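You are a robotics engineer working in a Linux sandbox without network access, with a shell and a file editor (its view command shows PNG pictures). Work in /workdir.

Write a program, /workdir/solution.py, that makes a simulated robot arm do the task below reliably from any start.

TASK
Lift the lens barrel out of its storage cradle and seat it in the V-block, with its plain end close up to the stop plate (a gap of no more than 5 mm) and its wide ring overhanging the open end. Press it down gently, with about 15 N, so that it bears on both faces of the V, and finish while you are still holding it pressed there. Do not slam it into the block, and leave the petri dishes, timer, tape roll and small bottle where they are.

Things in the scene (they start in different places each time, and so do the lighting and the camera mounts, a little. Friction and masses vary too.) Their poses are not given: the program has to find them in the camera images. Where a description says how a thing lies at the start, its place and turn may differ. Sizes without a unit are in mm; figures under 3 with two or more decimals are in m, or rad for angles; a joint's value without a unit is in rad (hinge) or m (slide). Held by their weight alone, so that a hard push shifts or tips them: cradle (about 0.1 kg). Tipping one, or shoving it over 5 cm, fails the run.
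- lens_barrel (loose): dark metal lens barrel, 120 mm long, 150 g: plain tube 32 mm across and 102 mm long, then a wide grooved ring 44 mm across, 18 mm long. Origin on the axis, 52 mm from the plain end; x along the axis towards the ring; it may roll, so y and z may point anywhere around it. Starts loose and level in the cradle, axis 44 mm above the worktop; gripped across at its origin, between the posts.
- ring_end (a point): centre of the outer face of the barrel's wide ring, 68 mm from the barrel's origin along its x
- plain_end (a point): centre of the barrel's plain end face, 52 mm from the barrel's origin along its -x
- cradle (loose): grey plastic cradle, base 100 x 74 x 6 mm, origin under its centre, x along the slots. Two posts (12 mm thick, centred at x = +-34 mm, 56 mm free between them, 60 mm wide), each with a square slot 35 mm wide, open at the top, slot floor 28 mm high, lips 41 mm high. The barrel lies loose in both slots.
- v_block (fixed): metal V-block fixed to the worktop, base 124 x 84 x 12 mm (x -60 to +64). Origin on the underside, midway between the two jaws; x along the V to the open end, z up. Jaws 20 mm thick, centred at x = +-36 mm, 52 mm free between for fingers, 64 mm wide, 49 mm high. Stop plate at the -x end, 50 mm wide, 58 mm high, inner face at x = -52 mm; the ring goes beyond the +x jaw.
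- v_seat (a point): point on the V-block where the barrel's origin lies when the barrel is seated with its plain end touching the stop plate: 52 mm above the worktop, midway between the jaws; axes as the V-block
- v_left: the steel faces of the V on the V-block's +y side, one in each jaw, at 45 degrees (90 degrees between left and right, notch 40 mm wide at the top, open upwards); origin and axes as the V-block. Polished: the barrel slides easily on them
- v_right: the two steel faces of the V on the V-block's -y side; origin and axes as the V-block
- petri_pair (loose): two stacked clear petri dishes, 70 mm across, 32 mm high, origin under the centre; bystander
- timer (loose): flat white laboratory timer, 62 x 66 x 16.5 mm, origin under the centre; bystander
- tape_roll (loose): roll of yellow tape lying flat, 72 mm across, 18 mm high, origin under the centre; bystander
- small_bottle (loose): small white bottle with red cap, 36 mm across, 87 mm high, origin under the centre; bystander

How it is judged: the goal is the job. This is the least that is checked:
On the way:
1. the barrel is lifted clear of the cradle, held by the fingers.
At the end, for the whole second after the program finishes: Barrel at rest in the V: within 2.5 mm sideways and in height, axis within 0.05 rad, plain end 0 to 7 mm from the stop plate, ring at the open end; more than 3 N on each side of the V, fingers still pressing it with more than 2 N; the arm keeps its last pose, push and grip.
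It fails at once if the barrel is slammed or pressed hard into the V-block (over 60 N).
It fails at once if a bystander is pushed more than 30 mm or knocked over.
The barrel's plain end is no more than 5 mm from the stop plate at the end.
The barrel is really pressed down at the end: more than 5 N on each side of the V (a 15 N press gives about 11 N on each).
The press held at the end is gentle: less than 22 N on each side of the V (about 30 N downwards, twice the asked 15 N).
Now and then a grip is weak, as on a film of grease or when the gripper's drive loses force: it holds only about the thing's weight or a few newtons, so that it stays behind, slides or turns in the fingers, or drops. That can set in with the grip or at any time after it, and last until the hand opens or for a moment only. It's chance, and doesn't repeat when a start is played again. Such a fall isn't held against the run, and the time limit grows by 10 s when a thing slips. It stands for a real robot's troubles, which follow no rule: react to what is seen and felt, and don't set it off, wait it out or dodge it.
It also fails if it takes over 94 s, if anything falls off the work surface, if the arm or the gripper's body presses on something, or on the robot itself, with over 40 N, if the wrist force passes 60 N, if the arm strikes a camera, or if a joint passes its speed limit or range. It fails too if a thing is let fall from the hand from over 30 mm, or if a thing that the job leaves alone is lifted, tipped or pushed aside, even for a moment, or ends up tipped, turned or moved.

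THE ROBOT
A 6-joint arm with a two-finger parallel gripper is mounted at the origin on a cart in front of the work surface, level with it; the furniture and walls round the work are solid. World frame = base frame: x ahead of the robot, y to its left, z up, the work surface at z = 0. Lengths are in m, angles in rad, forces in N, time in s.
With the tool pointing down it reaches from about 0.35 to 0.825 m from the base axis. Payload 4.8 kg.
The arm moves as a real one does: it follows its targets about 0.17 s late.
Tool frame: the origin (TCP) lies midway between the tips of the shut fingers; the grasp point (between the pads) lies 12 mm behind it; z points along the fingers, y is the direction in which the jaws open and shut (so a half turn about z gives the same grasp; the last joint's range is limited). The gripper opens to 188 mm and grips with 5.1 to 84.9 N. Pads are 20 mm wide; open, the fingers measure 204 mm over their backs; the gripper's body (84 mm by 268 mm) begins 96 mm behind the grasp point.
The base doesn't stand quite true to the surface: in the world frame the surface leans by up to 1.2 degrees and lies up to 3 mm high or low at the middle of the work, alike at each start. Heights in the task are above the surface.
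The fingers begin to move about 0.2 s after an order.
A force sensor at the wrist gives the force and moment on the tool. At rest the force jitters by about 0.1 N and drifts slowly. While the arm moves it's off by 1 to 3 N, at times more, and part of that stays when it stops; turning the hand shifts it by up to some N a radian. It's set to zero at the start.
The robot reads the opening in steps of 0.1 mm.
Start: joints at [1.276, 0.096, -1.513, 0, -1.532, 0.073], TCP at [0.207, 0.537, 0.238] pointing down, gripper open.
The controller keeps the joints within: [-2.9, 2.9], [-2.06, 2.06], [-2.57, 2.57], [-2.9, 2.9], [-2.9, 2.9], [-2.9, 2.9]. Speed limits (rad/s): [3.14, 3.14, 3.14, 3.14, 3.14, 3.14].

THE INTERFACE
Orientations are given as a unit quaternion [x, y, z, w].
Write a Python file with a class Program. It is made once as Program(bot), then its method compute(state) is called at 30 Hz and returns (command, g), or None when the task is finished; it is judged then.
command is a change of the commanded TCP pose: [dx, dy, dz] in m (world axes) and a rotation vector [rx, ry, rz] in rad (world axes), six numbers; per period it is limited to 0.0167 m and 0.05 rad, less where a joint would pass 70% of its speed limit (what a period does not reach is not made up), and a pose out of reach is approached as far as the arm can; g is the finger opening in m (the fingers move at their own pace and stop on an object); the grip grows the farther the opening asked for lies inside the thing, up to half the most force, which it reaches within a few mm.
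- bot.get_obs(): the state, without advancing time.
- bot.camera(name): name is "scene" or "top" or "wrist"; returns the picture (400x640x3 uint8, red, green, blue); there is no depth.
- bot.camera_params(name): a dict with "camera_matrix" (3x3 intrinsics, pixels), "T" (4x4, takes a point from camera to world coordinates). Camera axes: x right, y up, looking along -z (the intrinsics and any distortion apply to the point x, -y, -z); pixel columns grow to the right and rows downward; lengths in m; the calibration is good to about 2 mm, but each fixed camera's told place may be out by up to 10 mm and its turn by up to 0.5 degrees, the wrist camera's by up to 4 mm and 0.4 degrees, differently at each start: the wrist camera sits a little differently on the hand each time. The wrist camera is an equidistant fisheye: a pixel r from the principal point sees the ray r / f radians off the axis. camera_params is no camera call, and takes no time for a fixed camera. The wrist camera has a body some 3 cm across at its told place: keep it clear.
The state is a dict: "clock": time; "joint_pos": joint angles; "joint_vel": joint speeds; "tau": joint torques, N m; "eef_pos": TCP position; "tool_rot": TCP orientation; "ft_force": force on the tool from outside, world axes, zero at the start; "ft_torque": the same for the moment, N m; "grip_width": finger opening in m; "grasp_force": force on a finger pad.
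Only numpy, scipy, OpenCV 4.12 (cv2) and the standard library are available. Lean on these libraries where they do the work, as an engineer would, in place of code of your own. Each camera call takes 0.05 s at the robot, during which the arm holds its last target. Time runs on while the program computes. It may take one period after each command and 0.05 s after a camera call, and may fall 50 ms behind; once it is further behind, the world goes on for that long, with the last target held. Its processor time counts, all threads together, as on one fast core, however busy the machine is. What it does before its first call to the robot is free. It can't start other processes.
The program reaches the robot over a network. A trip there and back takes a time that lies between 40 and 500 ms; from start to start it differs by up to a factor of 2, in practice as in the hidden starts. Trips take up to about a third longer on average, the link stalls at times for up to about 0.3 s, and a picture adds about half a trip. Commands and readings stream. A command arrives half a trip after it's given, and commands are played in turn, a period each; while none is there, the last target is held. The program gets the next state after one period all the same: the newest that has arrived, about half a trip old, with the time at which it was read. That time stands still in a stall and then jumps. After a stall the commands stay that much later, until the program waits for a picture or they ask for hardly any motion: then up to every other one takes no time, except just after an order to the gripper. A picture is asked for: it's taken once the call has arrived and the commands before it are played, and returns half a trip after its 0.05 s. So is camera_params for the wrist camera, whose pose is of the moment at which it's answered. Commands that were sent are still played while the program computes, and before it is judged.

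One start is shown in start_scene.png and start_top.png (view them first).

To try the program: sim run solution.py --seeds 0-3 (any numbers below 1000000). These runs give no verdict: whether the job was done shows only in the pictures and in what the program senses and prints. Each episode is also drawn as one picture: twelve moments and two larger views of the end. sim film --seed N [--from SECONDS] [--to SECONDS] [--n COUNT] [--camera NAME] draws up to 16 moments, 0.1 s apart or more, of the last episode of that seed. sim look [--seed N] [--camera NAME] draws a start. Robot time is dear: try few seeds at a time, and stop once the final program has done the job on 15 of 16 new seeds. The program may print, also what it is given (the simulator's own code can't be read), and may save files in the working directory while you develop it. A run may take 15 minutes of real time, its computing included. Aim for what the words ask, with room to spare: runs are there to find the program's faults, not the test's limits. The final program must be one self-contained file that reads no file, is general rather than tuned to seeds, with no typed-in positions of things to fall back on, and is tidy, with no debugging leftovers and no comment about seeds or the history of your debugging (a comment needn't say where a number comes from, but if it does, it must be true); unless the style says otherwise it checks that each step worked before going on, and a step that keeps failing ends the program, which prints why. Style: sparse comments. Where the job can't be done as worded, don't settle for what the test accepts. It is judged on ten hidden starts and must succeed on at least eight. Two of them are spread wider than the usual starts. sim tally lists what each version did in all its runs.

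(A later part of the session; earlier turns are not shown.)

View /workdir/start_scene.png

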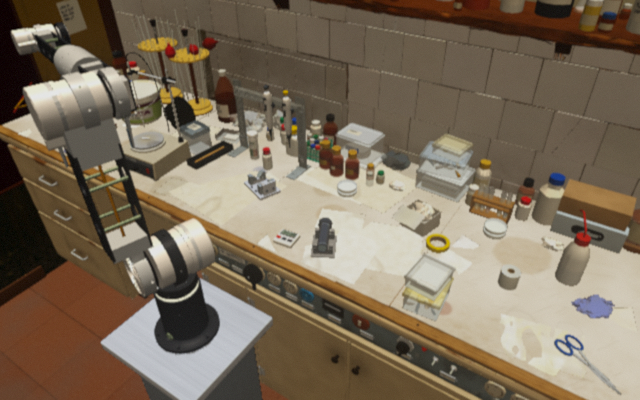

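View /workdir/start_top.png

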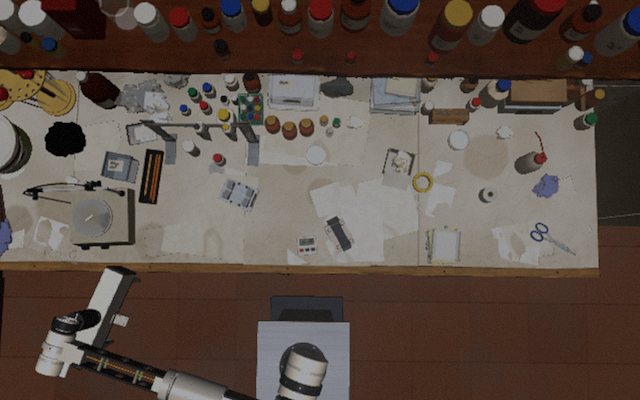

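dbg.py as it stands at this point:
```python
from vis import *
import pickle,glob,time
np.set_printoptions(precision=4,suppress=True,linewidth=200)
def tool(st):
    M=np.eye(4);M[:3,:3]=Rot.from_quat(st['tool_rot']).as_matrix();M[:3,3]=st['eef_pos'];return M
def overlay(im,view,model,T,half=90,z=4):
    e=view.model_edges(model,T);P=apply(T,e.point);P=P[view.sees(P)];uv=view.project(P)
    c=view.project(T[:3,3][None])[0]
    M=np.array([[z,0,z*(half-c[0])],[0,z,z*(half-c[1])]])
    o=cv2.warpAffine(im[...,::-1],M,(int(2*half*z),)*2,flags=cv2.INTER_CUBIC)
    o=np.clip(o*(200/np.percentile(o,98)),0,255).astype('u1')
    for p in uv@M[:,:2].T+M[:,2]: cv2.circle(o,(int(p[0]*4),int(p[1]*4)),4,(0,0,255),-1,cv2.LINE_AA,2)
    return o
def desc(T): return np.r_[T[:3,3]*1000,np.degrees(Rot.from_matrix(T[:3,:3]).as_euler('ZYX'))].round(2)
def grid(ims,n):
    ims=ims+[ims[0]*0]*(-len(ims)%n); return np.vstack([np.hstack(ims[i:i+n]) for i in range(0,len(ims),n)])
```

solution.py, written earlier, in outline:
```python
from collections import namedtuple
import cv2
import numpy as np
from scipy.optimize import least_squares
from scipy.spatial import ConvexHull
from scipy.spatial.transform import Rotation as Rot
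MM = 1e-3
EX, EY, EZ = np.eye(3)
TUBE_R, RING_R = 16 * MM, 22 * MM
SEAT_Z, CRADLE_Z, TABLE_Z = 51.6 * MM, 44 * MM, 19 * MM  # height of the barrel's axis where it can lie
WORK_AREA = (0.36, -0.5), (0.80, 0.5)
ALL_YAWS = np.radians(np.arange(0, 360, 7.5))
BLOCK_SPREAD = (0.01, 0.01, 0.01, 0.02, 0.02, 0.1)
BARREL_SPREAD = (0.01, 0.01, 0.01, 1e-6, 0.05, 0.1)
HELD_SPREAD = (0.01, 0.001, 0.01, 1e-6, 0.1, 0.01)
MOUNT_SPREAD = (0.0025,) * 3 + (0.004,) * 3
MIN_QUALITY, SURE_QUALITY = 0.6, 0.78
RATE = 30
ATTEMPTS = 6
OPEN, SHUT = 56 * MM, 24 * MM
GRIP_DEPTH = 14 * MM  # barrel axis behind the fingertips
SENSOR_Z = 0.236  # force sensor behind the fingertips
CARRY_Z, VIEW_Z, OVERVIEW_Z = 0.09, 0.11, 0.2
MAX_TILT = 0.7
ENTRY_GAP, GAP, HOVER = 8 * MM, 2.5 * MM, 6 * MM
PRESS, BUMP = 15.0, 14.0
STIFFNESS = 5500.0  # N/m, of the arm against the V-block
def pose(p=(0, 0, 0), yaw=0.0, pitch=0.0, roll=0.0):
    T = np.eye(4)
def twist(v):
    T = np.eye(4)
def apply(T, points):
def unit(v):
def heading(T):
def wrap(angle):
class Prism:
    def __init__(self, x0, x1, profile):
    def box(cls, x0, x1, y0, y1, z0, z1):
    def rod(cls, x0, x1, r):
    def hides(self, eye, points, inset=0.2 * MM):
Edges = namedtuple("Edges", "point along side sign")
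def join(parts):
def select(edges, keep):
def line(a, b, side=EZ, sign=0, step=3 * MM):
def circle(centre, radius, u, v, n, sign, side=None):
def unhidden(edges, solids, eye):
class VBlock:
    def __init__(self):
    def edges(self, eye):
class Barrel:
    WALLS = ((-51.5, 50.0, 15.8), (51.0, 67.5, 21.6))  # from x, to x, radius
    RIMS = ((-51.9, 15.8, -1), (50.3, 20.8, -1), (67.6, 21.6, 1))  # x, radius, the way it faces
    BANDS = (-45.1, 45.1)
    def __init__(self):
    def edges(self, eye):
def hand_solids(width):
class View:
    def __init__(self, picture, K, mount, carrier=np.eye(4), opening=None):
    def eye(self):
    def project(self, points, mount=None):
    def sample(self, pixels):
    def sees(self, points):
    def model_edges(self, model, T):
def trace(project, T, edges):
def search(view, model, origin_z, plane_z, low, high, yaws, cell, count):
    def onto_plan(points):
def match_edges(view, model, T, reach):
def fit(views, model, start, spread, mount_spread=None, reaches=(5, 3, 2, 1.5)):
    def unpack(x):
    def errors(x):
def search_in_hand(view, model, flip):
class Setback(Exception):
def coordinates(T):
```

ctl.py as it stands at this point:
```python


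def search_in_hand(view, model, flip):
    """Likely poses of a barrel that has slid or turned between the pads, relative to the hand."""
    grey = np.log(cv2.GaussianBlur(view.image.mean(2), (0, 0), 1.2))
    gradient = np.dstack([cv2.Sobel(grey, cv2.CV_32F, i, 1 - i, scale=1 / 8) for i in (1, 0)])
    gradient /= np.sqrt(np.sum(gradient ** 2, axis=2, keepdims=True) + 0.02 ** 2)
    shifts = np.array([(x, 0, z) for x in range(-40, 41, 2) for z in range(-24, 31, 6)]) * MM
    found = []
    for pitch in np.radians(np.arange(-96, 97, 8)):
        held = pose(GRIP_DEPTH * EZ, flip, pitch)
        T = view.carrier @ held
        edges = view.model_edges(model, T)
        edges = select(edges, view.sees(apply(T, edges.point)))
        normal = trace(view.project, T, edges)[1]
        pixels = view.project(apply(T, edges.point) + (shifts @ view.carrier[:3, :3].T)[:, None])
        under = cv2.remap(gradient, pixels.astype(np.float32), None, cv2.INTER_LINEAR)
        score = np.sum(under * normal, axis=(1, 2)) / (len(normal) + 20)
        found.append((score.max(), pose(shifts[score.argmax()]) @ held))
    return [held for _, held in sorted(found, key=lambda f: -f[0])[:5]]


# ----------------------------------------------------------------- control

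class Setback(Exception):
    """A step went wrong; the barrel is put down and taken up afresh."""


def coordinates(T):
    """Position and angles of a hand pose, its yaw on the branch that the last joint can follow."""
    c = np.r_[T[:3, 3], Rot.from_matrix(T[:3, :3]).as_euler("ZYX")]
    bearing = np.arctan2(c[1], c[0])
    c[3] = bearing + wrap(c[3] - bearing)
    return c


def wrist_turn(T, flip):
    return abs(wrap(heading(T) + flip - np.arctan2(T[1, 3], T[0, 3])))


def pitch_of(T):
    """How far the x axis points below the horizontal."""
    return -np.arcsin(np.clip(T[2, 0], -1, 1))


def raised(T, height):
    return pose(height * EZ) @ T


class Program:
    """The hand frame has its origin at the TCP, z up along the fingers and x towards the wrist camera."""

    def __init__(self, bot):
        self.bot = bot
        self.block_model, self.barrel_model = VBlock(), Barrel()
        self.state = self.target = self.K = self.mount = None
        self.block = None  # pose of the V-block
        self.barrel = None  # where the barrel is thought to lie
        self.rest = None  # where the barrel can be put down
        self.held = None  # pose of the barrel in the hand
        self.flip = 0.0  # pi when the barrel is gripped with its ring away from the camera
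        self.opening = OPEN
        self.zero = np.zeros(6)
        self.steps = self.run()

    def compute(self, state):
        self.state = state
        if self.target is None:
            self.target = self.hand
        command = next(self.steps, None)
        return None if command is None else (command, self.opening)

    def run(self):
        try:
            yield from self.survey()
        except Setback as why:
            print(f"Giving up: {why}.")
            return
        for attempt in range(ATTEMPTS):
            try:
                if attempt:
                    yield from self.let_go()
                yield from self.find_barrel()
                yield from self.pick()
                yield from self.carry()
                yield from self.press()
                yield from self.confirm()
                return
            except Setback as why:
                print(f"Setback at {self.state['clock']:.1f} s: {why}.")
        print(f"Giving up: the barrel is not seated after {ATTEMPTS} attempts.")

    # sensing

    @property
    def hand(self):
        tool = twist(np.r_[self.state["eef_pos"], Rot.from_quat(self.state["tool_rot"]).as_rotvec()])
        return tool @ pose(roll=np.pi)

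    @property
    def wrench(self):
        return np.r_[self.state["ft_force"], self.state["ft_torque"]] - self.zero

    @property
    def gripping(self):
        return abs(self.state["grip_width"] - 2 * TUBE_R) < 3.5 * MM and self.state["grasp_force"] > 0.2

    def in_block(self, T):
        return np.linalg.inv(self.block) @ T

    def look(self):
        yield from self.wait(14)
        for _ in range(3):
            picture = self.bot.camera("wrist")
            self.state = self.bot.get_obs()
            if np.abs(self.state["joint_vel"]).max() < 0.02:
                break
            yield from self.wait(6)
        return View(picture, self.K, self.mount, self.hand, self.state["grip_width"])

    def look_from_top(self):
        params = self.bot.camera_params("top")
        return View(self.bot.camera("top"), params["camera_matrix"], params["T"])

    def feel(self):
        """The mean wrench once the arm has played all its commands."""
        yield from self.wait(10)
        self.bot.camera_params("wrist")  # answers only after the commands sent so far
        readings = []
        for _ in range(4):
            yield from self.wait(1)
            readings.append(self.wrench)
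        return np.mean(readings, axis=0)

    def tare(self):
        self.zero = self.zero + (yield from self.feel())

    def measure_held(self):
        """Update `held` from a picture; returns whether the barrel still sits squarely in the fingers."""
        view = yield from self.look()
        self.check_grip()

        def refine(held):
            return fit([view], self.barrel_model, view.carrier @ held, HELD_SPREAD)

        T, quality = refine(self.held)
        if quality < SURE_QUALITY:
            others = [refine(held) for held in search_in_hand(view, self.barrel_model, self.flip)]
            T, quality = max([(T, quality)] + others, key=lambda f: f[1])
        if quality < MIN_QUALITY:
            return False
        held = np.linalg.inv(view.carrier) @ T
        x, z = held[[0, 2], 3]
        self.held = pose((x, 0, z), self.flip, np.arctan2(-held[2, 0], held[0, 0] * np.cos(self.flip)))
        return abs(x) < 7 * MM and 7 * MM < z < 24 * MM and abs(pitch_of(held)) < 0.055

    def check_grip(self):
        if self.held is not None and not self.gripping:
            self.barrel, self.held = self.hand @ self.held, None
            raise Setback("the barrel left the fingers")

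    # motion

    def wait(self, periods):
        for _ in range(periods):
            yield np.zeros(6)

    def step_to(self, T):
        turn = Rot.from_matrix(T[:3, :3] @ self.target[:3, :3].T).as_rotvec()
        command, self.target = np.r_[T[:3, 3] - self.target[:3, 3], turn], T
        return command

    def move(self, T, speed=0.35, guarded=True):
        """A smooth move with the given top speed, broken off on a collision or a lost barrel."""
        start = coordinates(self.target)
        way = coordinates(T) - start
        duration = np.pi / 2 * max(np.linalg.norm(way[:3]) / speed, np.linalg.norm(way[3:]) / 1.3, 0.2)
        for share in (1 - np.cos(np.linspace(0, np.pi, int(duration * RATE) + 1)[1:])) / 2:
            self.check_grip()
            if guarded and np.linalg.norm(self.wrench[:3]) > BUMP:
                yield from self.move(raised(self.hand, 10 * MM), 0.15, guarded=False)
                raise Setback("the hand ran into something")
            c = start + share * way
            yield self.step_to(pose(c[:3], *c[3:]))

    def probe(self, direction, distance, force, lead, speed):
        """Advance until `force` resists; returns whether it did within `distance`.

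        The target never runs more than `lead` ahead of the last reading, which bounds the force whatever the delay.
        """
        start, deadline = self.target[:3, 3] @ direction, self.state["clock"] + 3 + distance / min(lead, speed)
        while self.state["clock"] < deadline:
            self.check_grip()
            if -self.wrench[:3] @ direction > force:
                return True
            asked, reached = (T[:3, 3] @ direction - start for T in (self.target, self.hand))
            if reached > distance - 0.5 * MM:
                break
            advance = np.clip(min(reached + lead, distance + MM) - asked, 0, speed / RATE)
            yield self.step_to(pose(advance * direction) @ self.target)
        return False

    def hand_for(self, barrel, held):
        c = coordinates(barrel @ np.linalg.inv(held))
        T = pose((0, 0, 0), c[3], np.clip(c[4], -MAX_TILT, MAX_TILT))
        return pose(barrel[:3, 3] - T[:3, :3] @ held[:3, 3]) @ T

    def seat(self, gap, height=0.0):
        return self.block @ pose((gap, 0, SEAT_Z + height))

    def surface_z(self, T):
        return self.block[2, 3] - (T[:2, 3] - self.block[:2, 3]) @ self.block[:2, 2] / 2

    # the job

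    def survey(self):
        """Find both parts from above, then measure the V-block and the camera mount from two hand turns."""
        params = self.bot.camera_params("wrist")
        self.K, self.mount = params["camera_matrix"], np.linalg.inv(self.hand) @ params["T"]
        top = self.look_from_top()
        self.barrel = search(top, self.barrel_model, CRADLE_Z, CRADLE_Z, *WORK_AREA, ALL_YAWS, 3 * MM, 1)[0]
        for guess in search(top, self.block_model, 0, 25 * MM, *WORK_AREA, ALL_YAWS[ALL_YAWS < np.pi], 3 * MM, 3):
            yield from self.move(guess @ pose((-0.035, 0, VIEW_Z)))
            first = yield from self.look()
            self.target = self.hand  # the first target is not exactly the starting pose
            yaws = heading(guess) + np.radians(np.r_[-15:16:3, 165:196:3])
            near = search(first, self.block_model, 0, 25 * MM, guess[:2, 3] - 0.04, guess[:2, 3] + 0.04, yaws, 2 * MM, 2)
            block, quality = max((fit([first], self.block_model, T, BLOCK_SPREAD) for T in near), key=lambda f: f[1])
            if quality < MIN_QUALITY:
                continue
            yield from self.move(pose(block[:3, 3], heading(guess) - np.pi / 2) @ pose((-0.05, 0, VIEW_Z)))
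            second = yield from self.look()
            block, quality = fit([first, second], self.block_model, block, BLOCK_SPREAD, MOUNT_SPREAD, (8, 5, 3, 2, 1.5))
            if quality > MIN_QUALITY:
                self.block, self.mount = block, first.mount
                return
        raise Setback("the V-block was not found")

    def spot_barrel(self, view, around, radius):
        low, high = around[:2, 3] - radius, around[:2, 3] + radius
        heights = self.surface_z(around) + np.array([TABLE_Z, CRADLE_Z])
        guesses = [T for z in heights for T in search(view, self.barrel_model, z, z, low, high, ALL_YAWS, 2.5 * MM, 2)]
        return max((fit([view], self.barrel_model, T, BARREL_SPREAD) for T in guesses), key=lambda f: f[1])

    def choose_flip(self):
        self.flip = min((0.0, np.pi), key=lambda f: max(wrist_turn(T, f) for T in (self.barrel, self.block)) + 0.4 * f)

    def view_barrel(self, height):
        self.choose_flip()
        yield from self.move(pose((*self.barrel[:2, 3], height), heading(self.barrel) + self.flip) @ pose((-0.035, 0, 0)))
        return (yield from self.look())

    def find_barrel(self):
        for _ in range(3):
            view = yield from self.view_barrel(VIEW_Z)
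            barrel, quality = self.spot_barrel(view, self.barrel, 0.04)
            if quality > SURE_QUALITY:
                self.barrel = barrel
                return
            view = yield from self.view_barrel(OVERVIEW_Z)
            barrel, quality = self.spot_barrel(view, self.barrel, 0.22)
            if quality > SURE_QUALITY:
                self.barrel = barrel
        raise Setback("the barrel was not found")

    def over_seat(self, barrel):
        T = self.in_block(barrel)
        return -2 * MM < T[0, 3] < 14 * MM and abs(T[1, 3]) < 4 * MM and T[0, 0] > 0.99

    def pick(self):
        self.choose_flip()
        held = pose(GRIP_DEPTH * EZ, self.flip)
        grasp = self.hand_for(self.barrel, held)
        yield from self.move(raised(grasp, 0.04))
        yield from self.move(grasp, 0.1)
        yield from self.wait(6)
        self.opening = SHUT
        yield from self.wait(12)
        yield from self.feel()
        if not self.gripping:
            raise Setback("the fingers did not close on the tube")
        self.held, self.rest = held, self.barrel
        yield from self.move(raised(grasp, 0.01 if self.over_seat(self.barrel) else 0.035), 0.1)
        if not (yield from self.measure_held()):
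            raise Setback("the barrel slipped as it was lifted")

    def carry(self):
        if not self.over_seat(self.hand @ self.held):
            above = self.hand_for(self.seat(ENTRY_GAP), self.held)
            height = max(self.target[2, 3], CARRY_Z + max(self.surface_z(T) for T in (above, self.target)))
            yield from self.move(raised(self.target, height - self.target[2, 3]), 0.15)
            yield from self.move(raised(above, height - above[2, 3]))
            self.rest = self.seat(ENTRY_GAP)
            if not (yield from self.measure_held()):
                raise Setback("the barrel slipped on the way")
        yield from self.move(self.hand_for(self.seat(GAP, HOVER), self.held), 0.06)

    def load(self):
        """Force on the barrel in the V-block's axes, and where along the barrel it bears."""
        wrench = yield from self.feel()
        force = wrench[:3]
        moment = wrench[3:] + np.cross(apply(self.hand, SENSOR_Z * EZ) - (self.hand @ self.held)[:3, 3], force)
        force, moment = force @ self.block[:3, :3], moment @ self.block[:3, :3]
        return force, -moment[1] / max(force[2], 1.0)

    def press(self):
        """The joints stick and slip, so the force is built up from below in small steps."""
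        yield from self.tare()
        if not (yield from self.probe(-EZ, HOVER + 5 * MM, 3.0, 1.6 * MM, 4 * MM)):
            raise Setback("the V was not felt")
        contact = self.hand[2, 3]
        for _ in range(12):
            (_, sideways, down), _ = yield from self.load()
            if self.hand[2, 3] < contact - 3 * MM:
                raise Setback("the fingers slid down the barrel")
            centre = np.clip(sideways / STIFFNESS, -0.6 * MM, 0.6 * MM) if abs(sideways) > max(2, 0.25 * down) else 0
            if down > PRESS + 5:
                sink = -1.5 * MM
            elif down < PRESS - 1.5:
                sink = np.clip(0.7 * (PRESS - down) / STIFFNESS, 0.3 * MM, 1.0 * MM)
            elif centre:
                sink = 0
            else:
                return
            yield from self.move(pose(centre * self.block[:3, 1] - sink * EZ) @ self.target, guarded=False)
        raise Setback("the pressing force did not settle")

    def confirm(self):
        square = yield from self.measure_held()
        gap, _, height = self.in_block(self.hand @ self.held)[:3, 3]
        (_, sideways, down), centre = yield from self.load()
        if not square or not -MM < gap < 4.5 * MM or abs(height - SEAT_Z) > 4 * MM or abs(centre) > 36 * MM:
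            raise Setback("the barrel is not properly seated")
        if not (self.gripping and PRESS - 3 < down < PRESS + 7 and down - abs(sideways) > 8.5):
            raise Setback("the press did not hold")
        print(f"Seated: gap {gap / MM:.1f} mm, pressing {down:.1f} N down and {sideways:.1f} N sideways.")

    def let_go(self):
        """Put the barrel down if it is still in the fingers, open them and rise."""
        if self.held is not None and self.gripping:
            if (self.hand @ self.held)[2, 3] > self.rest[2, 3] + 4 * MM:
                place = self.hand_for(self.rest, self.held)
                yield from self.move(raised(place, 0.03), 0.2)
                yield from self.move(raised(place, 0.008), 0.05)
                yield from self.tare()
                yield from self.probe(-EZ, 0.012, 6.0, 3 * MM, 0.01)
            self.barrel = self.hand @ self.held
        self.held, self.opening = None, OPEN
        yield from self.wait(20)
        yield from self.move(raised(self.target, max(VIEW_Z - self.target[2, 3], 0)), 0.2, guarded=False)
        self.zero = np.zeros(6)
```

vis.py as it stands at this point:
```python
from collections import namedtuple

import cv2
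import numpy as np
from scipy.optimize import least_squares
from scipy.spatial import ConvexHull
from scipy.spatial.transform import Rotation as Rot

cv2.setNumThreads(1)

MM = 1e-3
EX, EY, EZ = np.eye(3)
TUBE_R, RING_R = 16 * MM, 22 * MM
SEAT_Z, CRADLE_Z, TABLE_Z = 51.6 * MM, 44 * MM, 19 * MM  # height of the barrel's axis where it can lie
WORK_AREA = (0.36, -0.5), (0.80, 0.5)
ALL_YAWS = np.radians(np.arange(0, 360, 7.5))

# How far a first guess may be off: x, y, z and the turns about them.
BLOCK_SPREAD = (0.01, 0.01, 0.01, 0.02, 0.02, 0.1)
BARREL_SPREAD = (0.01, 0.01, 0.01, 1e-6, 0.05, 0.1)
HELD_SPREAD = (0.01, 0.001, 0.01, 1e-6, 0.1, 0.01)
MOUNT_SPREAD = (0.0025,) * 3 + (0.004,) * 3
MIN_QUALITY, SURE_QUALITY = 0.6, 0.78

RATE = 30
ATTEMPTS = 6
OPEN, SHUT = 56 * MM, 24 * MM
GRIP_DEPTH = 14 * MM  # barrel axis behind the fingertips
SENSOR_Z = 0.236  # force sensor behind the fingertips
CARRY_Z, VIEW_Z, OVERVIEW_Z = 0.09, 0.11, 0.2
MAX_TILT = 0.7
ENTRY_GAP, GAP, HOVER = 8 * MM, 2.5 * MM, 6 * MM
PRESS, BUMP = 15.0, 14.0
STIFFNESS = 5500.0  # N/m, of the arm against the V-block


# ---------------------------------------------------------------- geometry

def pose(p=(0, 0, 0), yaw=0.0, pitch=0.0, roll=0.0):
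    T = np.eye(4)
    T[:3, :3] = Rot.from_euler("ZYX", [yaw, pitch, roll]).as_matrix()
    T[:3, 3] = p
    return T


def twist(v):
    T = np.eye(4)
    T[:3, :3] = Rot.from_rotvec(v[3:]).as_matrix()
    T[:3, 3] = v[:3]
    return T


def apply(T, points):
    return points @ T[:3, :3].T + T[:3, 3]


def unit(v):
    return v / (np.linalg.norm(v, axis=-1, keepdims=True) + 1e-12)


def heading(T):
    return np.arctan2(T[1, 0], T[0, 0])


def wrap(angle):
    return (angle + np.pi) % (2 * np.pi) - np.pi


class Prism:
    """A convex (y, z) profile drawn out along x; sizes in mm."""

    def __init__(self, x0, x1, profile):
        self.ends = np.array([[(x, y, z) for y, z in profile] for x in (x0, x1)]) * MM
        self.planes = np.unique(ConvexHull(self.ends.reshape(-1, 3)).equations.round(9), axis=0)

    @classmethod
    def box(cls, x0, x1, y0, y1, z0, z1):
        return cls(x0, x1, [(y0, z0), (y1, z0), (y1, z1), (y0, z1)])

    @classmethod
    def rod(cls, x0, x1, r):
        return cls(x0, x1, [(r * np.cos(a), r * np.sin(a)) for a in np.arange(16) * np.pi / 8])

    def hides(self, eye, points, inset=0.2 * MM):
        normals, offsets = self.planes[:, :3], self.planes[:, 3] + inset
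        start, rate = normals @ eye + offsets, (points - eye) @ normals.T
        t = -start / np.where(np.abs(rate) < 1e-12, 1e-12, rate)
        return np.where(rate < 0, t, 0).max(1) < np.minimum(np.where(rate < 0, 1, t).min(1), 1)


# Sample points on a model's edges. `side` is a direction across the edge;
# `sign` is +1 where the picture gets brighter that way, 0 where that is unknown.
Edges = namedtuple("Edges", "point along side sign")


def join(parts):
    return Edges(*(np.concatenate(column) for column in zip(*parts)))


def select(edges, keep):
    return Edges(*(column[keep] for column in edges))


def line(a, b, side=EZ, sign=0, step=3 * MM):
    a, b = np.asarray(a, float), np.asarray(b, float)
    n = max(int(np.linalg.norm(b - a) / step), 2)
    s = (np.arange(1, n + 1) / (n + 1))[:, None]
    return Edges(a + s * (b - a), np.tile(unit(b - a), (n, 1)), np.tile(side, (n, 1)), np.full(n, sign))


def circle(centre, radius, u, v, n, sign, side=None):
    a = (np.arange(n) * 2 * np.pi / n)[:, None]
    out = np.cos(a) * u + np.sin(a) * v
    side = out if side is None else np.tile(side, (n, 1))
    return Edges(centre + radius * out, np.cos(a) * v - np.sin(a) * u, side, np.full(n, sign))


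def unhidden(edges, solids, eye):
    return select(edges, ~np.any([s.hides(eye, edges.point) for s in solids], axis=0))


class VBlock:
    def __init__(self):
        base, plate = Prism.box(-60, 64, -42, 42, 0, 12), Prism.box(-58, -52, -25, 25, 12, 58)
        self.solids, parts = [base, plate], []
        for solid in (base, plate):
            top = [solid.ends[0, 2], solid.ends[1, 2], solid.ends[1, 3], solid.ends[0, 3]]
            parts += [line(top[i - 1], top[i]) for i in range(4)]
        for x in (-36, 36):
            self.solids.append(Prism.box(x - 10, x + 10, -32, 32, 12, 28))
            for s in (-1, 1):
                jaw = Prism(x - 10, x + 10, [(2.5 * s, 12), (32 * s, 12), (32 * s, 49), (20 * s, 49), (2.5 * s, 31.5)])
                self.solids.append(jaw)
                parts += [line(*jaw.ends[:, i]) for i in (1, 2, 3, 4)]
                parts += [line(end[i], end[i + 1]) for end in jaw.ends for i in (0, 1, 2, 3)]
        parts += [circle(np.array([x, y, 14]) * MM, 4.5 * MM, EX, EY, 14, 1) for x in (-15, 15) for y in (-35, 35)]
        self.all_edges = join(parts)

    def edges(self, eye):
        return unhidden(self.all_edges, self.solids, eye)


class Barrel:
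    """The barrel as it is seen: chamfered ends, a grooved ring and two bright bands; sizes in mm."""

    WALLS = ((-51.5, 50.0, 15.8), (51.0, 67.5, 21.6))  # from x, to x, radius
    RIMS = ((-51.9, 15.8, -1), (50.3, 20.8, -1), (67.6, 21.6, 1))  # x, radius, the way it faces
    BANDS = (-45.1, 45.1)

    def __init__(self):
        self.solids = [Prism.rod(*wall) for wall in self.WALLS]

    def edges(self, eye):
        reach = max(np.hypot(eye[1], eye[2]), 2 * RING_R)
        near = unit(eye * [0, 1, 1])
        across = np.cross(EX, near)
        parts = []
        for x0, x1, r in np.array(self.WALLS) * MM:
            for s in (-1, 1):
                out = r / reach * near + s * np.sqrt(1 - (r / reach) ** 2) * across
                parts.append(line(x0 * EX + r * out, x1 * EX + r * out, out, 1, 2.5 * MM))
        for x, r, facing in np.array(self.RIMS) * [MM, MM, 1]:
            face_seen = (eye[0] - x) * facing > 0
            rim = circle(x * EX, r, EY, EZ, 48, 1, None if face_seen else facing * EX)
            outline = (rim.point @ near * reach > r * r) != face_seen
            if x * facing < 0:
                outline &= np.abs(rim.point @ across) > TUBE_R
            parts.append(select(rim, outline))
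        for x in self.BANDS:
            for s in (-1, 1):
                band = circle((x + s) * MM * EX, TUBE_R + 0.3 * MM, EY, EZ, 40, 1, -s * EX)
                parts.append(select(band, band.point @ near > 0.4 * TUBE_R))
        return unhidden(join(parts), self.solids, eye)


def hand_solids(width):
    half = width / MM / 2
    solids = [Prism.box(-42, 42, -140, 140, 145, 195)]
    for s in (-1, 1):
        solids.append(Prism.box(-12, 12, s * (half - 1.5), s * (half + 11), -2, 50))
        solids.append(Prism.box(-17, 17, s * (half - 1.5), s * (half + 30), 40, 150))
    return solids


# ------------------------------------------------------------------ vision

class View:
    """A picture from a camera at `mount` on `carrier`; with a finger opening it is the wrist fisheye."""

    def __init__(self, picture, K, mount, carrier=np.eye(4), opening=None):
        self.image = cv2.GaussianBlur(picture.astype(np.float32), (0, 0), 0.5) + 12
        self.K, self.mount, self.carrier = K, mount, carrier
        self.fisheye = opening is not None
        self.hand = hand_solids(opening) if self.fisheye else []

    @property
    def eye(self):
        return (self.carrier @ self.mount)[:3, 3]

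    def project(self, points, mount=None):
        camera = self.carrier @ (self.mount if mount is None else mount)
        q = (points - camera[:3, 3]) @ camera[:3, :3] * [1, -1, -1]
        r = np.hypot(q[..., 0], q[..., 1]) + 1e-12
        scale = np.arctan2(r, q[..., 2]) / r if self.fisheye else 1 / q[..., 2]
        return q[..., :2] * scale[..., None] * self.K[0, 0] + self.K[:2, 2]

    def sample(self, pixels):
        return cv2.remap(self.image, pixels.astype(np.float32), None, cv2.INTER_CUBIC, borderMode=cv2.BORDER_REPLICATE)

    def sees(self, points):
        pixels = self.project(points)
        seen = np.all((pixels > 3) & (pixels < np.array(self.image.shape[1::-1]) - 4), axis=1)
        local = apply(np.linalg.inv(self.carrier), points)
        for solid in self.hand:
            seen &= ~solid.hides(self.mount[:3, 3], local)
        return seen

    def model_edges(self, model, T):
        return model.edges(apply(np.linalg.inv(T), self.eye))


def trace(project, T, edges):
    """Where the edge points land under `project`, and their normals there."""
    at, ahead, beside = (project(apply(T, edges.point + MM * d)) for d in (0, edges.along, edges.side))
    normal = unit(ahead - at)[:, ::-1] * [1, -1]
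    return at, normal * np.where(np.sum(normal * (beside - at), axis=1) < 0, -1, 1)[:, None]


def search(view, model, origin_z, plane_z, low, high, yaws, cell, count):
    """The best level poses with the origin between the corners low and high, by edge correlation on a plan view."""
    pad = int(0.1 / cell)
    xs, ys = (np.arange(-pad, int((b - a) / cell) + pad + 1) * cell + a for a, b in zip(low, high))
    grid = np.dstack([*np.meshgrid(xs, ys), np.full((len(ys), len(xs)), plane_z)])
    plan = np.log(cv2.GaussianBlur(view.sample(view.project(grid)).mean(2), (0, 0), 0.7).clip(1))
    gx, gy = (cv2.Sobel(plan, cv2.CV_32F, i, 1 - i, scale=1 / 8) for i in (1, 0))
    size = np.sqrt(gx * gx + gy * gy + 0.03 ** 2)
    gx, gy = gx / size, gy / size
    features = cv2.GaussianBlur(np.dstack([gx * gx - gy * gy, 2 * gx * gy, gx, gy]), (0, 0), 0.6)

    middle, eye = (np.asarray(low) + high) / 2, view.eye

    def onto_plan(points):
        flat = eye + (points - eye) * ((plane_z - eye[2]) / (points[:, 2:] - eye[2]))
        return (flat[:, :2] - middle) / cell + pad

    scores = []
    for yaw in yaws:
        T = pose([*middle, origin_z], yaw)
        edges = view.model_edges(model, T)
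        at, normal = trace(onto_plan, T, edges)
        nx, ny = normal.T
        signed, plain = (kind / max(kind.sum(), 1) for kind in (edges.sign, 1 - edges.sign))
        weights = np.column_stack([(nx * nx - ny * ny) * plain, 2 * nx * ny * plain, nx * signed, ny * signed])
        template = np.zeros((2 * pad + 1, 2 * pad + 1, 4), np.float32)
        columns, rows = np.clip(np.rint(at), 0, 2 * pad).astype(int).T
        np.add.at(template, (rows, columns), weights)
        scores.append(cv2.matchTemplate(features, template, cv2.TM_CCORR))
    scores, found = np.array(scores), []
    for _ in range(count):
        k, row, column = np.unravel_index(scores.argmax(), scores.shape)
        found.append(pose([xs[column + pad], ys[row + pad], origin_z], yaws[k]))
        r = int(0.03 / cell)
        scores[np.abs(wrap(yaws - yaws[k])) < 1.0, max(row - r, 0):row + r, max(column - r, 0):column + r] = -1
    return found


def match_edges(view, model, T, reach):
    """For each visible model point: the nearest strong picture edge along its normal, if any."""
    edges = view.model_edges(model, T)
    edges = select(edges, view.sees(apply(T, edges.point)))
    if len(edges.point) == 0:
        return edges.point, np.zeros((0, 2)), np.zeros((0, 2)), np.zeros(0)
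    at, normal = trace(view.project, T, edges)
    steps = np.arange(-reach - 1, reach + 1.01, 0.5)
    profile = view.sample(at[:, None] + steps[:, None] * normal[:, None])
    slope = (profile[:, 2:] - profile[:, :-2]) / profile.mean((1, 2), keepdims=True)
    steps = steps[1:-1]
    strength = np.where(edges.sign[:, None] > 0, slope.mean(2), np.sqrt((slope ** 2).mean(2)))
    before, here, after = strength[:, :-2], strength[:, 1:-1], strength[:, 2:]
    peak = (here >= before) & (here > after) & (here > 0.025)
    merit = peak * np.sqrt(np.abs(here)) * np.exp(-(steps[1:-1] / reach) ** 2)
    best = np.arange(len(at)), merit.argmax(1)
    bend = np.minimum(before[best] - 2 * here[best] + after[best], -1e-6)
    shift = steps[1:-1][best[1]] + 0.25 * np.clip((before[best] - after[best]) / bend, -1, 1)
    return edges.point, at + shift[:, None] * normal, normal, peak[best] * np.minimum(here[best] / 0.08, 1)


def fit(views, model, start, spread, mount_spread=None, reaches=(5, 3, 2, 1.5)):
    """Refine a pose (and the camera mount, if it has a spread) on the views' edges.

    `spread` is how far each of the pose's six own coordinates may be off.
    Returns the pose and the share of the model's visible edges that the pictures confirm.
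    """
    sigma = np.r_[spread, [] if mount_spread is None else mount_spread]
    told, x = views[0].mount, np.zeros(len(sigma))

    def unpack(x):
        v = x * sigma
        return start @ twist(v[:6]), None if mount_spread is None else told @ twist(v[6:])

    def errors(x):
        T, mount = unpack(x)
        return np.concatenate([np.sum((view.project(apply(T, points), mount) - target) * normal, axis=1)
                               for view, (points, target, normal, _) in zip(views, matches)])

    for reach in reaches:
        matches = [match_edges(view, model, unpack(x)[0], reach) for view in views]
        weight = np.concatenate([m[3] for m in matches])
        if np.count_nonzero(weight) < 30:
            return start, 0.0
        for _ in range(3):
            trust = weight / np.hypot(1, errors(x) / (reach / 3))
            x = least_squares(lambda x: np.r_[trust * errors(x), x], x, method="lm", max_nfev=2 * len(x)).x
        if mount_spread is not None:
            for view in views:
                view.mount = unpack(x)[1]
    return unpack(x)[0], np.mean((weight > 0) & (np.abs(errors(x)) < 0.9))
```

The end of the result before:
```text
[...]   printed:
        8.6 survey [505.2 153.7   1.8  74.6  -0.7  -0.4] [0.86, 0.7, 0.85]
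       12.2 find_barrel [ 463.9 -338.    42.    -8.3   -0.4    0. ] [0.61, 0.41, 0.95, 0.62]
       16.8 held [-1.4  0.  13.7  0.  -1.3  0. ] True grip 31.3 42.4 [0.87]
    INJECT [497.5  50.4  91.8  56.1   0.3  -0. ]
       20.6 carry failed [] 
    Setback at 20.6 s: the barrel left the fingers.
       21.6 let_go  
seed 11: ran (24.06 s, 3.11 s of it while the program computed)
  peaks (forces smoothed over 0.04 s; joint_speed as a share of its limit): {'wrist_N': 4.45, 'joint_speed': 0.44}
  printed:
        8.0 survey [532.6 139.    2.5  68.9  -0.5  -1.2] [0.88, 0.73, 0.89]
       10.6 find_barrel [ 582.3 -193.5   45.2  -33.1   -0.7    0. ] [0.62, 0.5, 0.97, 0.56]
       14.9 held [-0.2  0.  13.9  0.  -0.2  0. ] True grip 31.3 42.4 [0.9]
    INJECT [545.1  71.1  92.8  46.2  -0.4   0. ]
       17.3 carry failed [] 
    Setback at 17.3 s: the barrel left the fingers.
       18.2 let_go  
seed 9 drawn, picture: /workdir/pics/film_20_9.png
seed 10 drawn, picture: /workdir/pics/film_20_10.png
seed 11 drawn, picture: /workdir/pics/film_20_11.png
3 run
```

```bash
cd /workdir; sim film --seed 10 --from 19.5 --to 23 --n 12 --camera scene; python3 -c "
from dbg import *
ims=[cv2.imread(f'pics/film_20_{s}.png')[675:] for s in (9,10,11)]
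cv2.imwrite('m.png',np.vstack(ims))"
```

View /workdir/m.png

```text
picture: /workdir/pics/part_0_10.png
```

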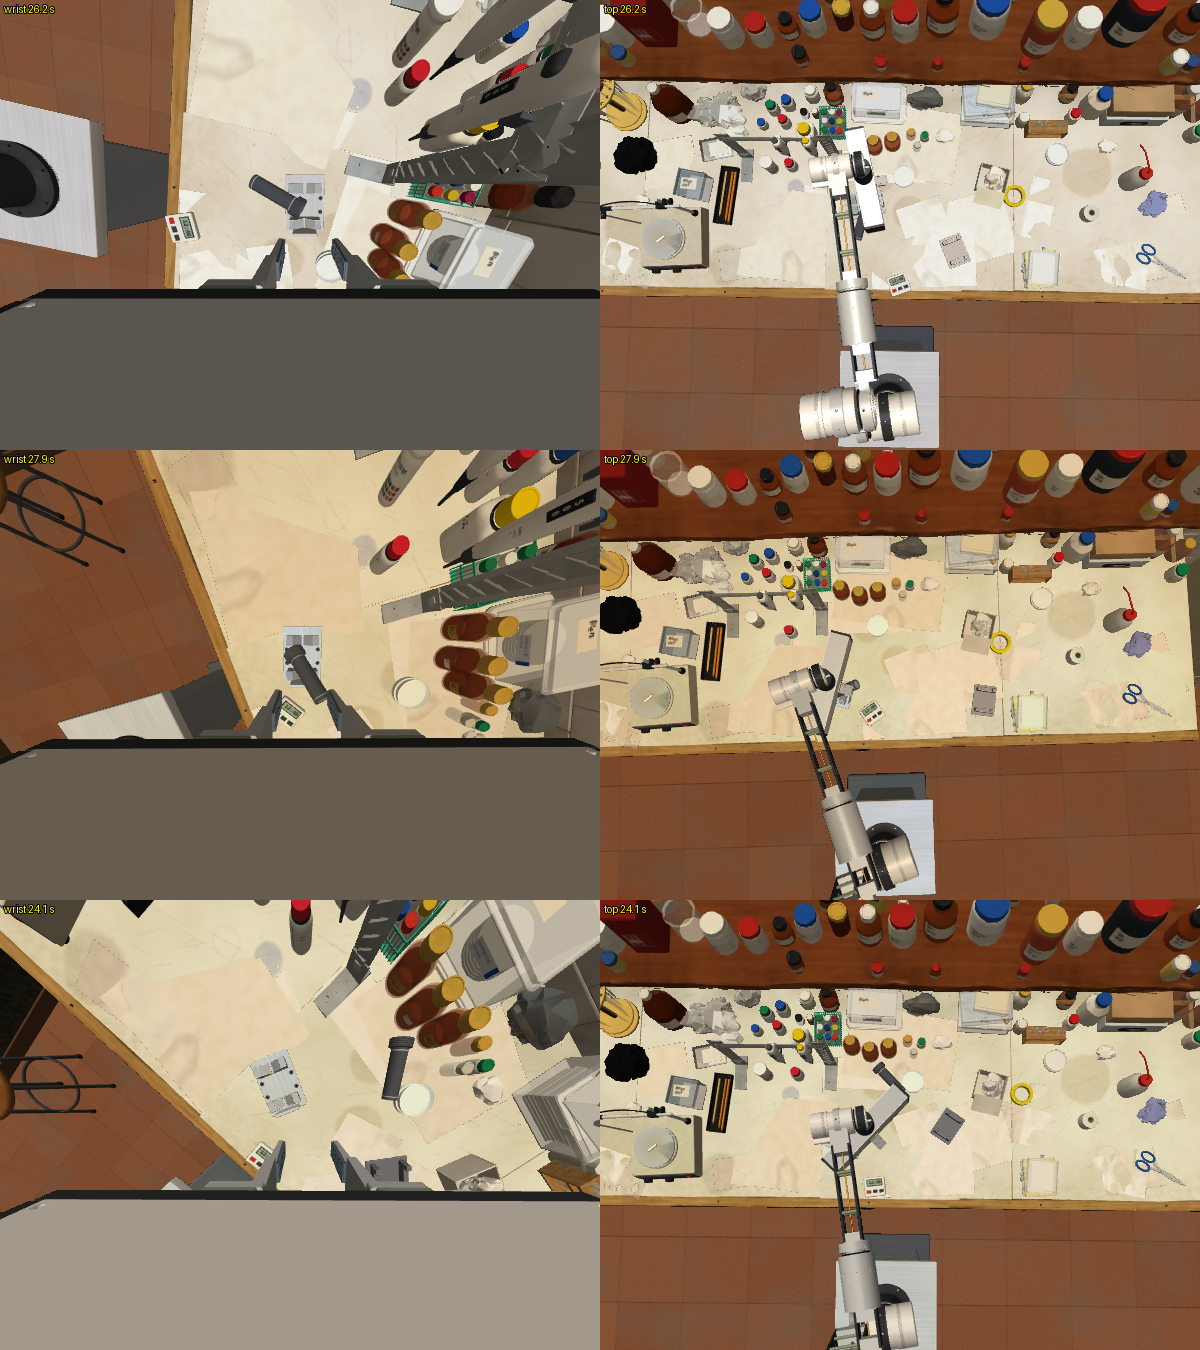

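```bash
cd /workdir; cp d/r*.pkl old/; python3 - <<'E'
s=open('ctl.py').read()
def between(s,a,b,new):
    i=s.index(a);j=s.index(b,i) if b else len(s);return s[:i]+new+s[j:]
s=between(s,"def search_in_hand","# ----------------------------------------------------------------- control",'''def refit_tilted(view, model, level, up, spread):
    """Fit a barrel that may be tilted from the pose `level`, shifted along it and shifted along `up`."""
    grey = np.log(cv2.GaussianBlur(view.image.mean(2), (0, 0), 1.2))
    gradient = np.dstack([cv2.Sobel(grey, cv2.CV_32F, i, 1 - i, scale=1 / 8) for i in (1, 0)])
    gradient /= np.sqrt(np.sum(gradient ** 2, axis=2, keepdims=True) + 0.02 ** 2)
    shifts = np.array([x * level[:3, 0] + z * up for x in range(-40, 41, 2) for z in range(-32, 41, 8)]) * MM
    found = []
    for pitch in np.radians(np.arange(-88, 89, 8)):
        T = level @ pose(pitch=pitch)
        edges = view.model_edges(model, T)
        edges = select(edges, view.sees(apply(T, edges.point)))
        if len(edges.point) == 0:
            continue
        normal = trace(view.project, T, edges)[1]
        pixels = view.project(apply(T, edges.point) + shifts[:, None])
        under = cv2.remap(gradient, pixels.astype(np.float32), None, cv2.INTER_LINEAR)
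        score = np.sum(under * normal, axis=(1, 2)) / (len(normal) + 30)
        found.append((score.max(), pose(shifts[score.argmax()]) @ T))
    found.sort(key=lambda f: -f[0])
    return best([(level, 0.0)] + [fit([view], model, T, spread) for _, T in found[:4]])


def best(fits):
    return max(fits, key=lambda f: f[1])


''')
s=s.replace('''def coordinates(T):''','''class Failure(Exception):
    """A step keeps failing; the program ends."""


def coordinates(T):''')
s=s.replace('''def raised(T, height):
    return pose(height * EZ) @ T
''','''def unrolled(T):
    return pose(T[:3, 3], heading(T), pitch_of(T))


def raised(T, height):
    return pose(height * EZ) @ T


def alike(A, B, distance, angle):
    return np.linalg.norm(A[:3, 3] - B[:3, 3]) < distance and A[:3, 0] @ B[:3, 0] > np.cos(angle)
''')
s=s.replace('''        self.state = self.target = self.K = self.mount = None
        self.block = None  # pose of the V-block
''','''        self.state = self.target = self.home = self.K = self.mount = None
        self.block = self.cradle = None
''').replace("            self.target = self.hand\n        command","            self.target = self.home = self.hand\n        command")
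s=between(s,"    def run(self):","    # sensing",'''    def run(self):
        try:
            yield from self.survey()
            for attempt in range(ATTEMPTS):
                try:
                    if attempt:
                        yield from self.let_go()
                    yield from self.find_barrel(6 * MM if attempt else 40 * MM)
                    yield from self.pick()
                    yield from self.carry()
                    yield from self.press()
                    yield from self.confirm()
                    return
                except Setback as why:
                    print(f"Setback at {self.state['clock']:.1f} s: {why}.")
            raise Failure(f"the barrel is not seated after {ATTEMPTS} attempts")
        except (Failure, Setback) as why:
            print(f"Giving up: {why}.")

''')
s=s.replace('''            yield from self.wait(6)
        return View(''','''            yield from self.wait(6)
        if np.linalg.norm(self.wrench[:3]) < 4 and not alike(self.target, self.hand, 1.5 * MM, 0.01):
            self.target = self.hand  # the arm is free, so this is where its target really is
        return View(''').replace("            self.target = self.hand  # the first target is not exactly the starting pose\n","")
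s=between(s,"    def measure_held(self):","    def check_grip",'''    def measure_held(self):
        """Update `held` from a picture; returns whether the barrel is still where it was in the fingers."""
        view = yield from self.look()
        self.check_grip()
        T, quality = fit([view], self.barrel_model, view.carrier @ self.held, HELD_SPREAD)
        if quality < SURE_QUALITY:
            square = view.carrier @ pose(GRIP_DEPTH * EZ, self.flip)
            T, quality = best([(T, quality), refit_tilted(view, self.barrel_model, square, square[:3, 2], HELD_SPREAD)])
        if quality < MIN_QUALITY:
            return False
        before, seen = self.held, np.linalg.inv(view.carrier) @ T
        self.held = pose(seen[:3, 3] * [1, 0, 1], self.flip, pitch_of(seen))
        return alike(before, self.held, 6 * MM, 0.07)

''')
s=between(s,"    def hand_for(self","    def seat(",'''    def hand_for(self, barrel, held, tilt=None):
        """The hand pose that brings the barrel to `barrel`, as far as the hand can tilt."""
        if tilt is None:
            tilt = np.clip((pitch_of(barrel) - pitch_of(held)) * np.cos(self.flip), -MAX_TILT, MAX_TILT)
        return pose(barrel[:3, 3], heading(barrel) + self.flip, tilt) @ pose(-held[:3, 3])

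''')
s=s.replace("return self.block @ pose((gap, 0, SEAT_Z + height))","return unrolled(self.block @ pose((gap, 0, SEAT_Z + height)))")
s=s.replace("max((fit([first], self.block_model, T, BLOCK_SPREAD) for T in near), key=lambda f: f[1])","best(fit([first], self.block_model, T, BLOCK_SPREAD) for T in near)")
s=s.replace('raise Setback("the V-block was not found")','raise Failure("the V-block was not found")')
s=between(s,"    def spot_barrel","    def load(self)",'''    def spot_barrel(self, view, radius):
        """The barrel's pose within `radius` of where it is thought to lie, or None."""
        middle, z = self.barrel[:2, 3], self.surface_z(self.barrel) + CRADLE_Z
        guesses = search(view, self.barrel_model, z, z, middle - radius, middle + radius, ALL_YAWS, 2.5 * MM, 4)
        barrel, quality = best(fit([view], self.barrel_model, T, BARREL_SPREAD) for T in guesses[:2])
        for T in guesses:
            if quality > 0.88:
                break
            tilted = refit_tilted(view, self.barrel_model, T, unit(view.eye - T[:3, 3]), BARREL_SPREAD)
            barrel, quality = best([(barrel, quality), tilted])
        return unrolled(barrel) if quality > SURE_QUALITY else None

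    def choose_flip(self):
        self.flip = min((0.0, np.pi), key=lambda f: max(wrist_turn(T, f) for T in (self.barrel, self.block)) + 0.3 * f)

    def find_barrel(self, tolerance):
        """Look until a close view shows the barrel where it was expected, and so lying still."""
        misses = 0
        for _ in range(8):
            self.choose_flip()
            x, y, z = self.barrel[:3, 3]
            height = OVERVIEW_Z if misses % 2 else max(VIEW_Z, z + 0.06)
            yield from self.move(pose((x, y, height), heading(self.barrel) + self.flip) @ pose((-0.035, 0, 0)))
            view = yield from self.look()
            barrel = self.spot_barrel(view, 0.25 if misses % 2 else 0.07)
            if barrel is not None:
                expected, self.barrel = self.barrel, barrel
                if misses % 2 == 0 and alike(expected, barrel, tolerance, 0.25):
                    return
                misses, tolerance = 0, 6 * MM
                continue
            misses += 1
            if misses % 2 == 0:
                yield from self.move(self.home)
                yield from self.wait(10)
                guesses = search(self.look_from_top(), self.barrel_model, CRADLE_Z, CRADLE_Z, *WORK_AREA, ALL_YAWS, 3 * MM, 1)
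                self.barrel = guesses[0]
                yield from self.move(pose((*self.barrel[:2, 3], OVERVIEW_Z), heading(self.target)))
        raise Failure("the barrel was not found")

    def over_seat(self, barrel):
        T = self.in_block(barrel)
        return -2 * MM < T[0, 3] < 14 * MM and abs(T[1, 3]) < 4 * MM and T[0, 0] > 0.995

    def plan_grasp(self):
        """The grip nearest the barrel's origin at which the open fingers clear the worktop and the fixtures."""
        fingers = np.array([(x, s * (OPEN / 2 / MM + y), z) for x in (-10, 0, 10) for s in (-1, 1)
                            for y in (-7, 0, 8) for z in range(0, 41, 5)]) * MM
        fixtures = ((self.block, self.block_model.solids), (self.cradle, CRADLE_SOLIDS))

        def cost(option):
            along, depth = option
            points = apply(self.hand_for(self.barrel @ pose(along * EX), pose(depth * EZ, self.flip)), fingers)
            room = min([points[:, 2].min() - self.surface_z(self.barrel) - 3 * MM]
                       + [s.distance(apply(np.linalg.inv(T), points)).min() for T, solids in fixtures for s in solids])
            return 20 * max(2.5 * MM - room, 0) + abs(along) + 3 * (GRIP_DEPTH - depth)

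        along, depth = min(((x * MM, GRIP_DEPTH - z * MM) for x in range(-36, 33, 4) for z in (0, 2, 4, 6)), key=cost)
        return self.hand_for(self.barrel @ pose(along * EX), pose(depth * EZ, self.flip))

    def pick(self):
        if self.cradle is None:
            self.cradle = raised(self.barrel, -CRADLE_Z)
        self.choose_flip()
        grasp, seated = self.plan_grasp(), self.over_seat(self.barrel)
        up = grasp[:3, 2]
        yield from self.move(pose(0.04 * up) @ grasp)
        if seated or alike(self.barrel, raised(self.cradle, CRADLE_Z), 10 * MM, 0.1):
            yield from self.move(grasp, 0.1)
        else:
            yield from self.move(pose(0.028 * up) @ grasp, 0.05)
            yield from self.tare()
            blocked = yield from self.probe(-up, 0.027, 5.0, 4 * MM, 0.015)
            grasp = pose(2 * MM * up) @ self.hand if blocked else grasp
            yield from self.move(grasp, 0.05, guarded=False)
        yield from self.wait(6)
        self.opening = SHUT
        yield from self.wait(14)
        yield from self.feel()
        if not self.gripping or self.state["grasp_force"] < 15:
            raise Setback("the fingers did not close firmly on the tube")
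        held = np.linalg.inv(grasp) @ self.barrel
        self.held, self.rest = pose(held[:3, 3] * [1, 0, 1], self.flip, pitch_of(held)), self.barrel
        yield from self.move(raised(grasp, 0.01 if seated else 0.035), 0.1, guarded=False)
        if not (yield from self.measure_held()):
            raise Setback("the barrel slipped as it was lifted")

    def carry(self):
        barrel = self.hand @ self.held
        if not self.over_seat(barrel):
            entry = self.seat(ENTRY_GAP)
            height = max(barrel[2, 3], CARRY_Z + max(self.surface_z(barrel), self.surface_z(entry)))
            yield from self.move(self.hand_for(pose((*barrel[:2, 3], height), heading(barrel)), self.held), 0.15)
            yield from self.move(self.hand_for(raised(entry, height - entry[2, 3]), self.held), 0.3)
            self.rest = entry
            if not (yield from self.measure_held()):
                raise Setback("the barrel slipped on the way")
        x, _, z = self.held[:3, 3]
        if abs(x) > 9 * MM or not 7 * MM < z < 24 * MM or abs(pitch_of(self.held)) > 0.1:
            raise Setback("this grip does not suit the press")
        yield from self.move(self.hand_for(self.seat(GAP, HOVER), self.held), 0.06)

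''')
s=s.replace("square = yield from self.measure_held()","unmoved = yield from self.measure_held()").replace("if not square or not -MM < gap < 4.5 * MM or abs(height - SEAT_Z) > 4 * MM","if not unmoved or not 0 < gap < 4.3 * MM or abs(height - SEAT_Z) > 5 * MM")
s=between(s,"    def let_go(self):",None,'''    def set_down(self):
        """Level the barrel above its resting place and lower it until it is borne."""
        height = (self.hand @ self.held)[2, 3] - self.rest[2, 3]
        yield from self.move(raised(self.hand_for(self.rest, self.held), height), 0.2)
        yield from self.measure_held()
        sag = abs(np.sin(pitch_of(self.hand @ self.held) - pitch_of(self.rest)))
        height = min(height, 0.015 + 0.07 * sag)
        yield from self.move(raised(self.hand_for(self.rest, self.held, pitch_of(self.target)), height), 0.06)
        yield from self.tare()
        yield from self.probe(-EZ, height + 3 * MM, 6.0, 4 * MM, 0.015)

    def let_go(self):
        if self.held is not None and self.gripping:
            if (self.hand @ self.held)[2, 3] > self.rest[2, 3] + 5 * MM:
                yield from self.set_down()
            self.barrel = self.rest
        self.held, self.opening = None, OPEN
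        yield from self.wait(20)
        yield from self.move(raised(self.target, max(VIEW_Z - self.target[2, 3], 0.01)), 0.2, guarded=False)
        self.zero = np.zeros(6)
''')
s=s.replace("self.barrel, self.held = self.hand @ self.held, None","self.barrel, self.held = unrolled(self.hand @ self.held), None")
open('ctl.py','w').write(s)
s=open('vis.py').read()
s=s.replace('''    def hides(self''','''    def distance(self, points):
        return (points @ self.planes[:, :3].T + self.planes[:, 3]).max(1)

    def hides(self''')
s=s.replace('''def hand_solids''','''CRADLE_SOLIDS = [Prism.box(-50, 50, -37, 37, 0, 6), *(Prism.box(x - 6, x + 6, -30, 30, 6, 41) for x in (-34, 34))]


def hand_solids''')
s=s.replace("OPEN, SHUT = 56 * MM","OPEN, SHUT = 48 * MM").replace("CARRY_Z, VIEW_Z, OVERVIEW_Z = 0.09, 0.11, 0.2","CARRY_Z = 0.095  # of the barrel's axis\nVIEW_Z, OVERVIEW_Z = 0.11, 0.2  # of the fingertips")
open('vis.py','w').write(s)
E
sh mk; cat > t7.py <<'E'
from dbg import *
import solution as S
ims=[]
for f in ('r63_9','r51_15','r53_14'):
    l,s,B=pickle.load(open(f'd/{f}.pkl','rb'))
    for x in [x for x in s if x[5]=='find_barrel'][1:]:
        P=S.Program(None);P.block=B;P.barrel=x[3]@pose((.035,0,0));v=S.View(*x[:5]);t=time.time()
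        S.SURE_QUALITY=0
        T=P.spot_barrel(v,.25 if x[3][2,3]>.19 else .07);dt=time.time()-t;q=S.fit([v],P.barrel_model,T,S.BARREL_SPREAD)[1];print(f,x[6],desc(T),q,dt)
        ims.append(overlay(x[0],v,P.barrel_model,T,80,3))
cv2.imwrite('m.png',grid(ims,3))
E
OMP_NUM_THREADS=1 python3 t7.py
```

View /workdir/m.png

```text
Traceback (most recent call last):
  File "/workdir/t7.py", line 11, in <module>
    cv2.imwrite('m.png',grid(ims,3))
                        ~~~~^^^^^^^
  File "/workdir/dbg.py", line 16, in grid
    ims=ims+[ims[0]*0]*(-len(ims)%n); return np.vstack([np.hstack(ims[i:i+n]) for i in range(0,len(ims),n)])
             ~~~^^^
IndexError: list index out of range
```

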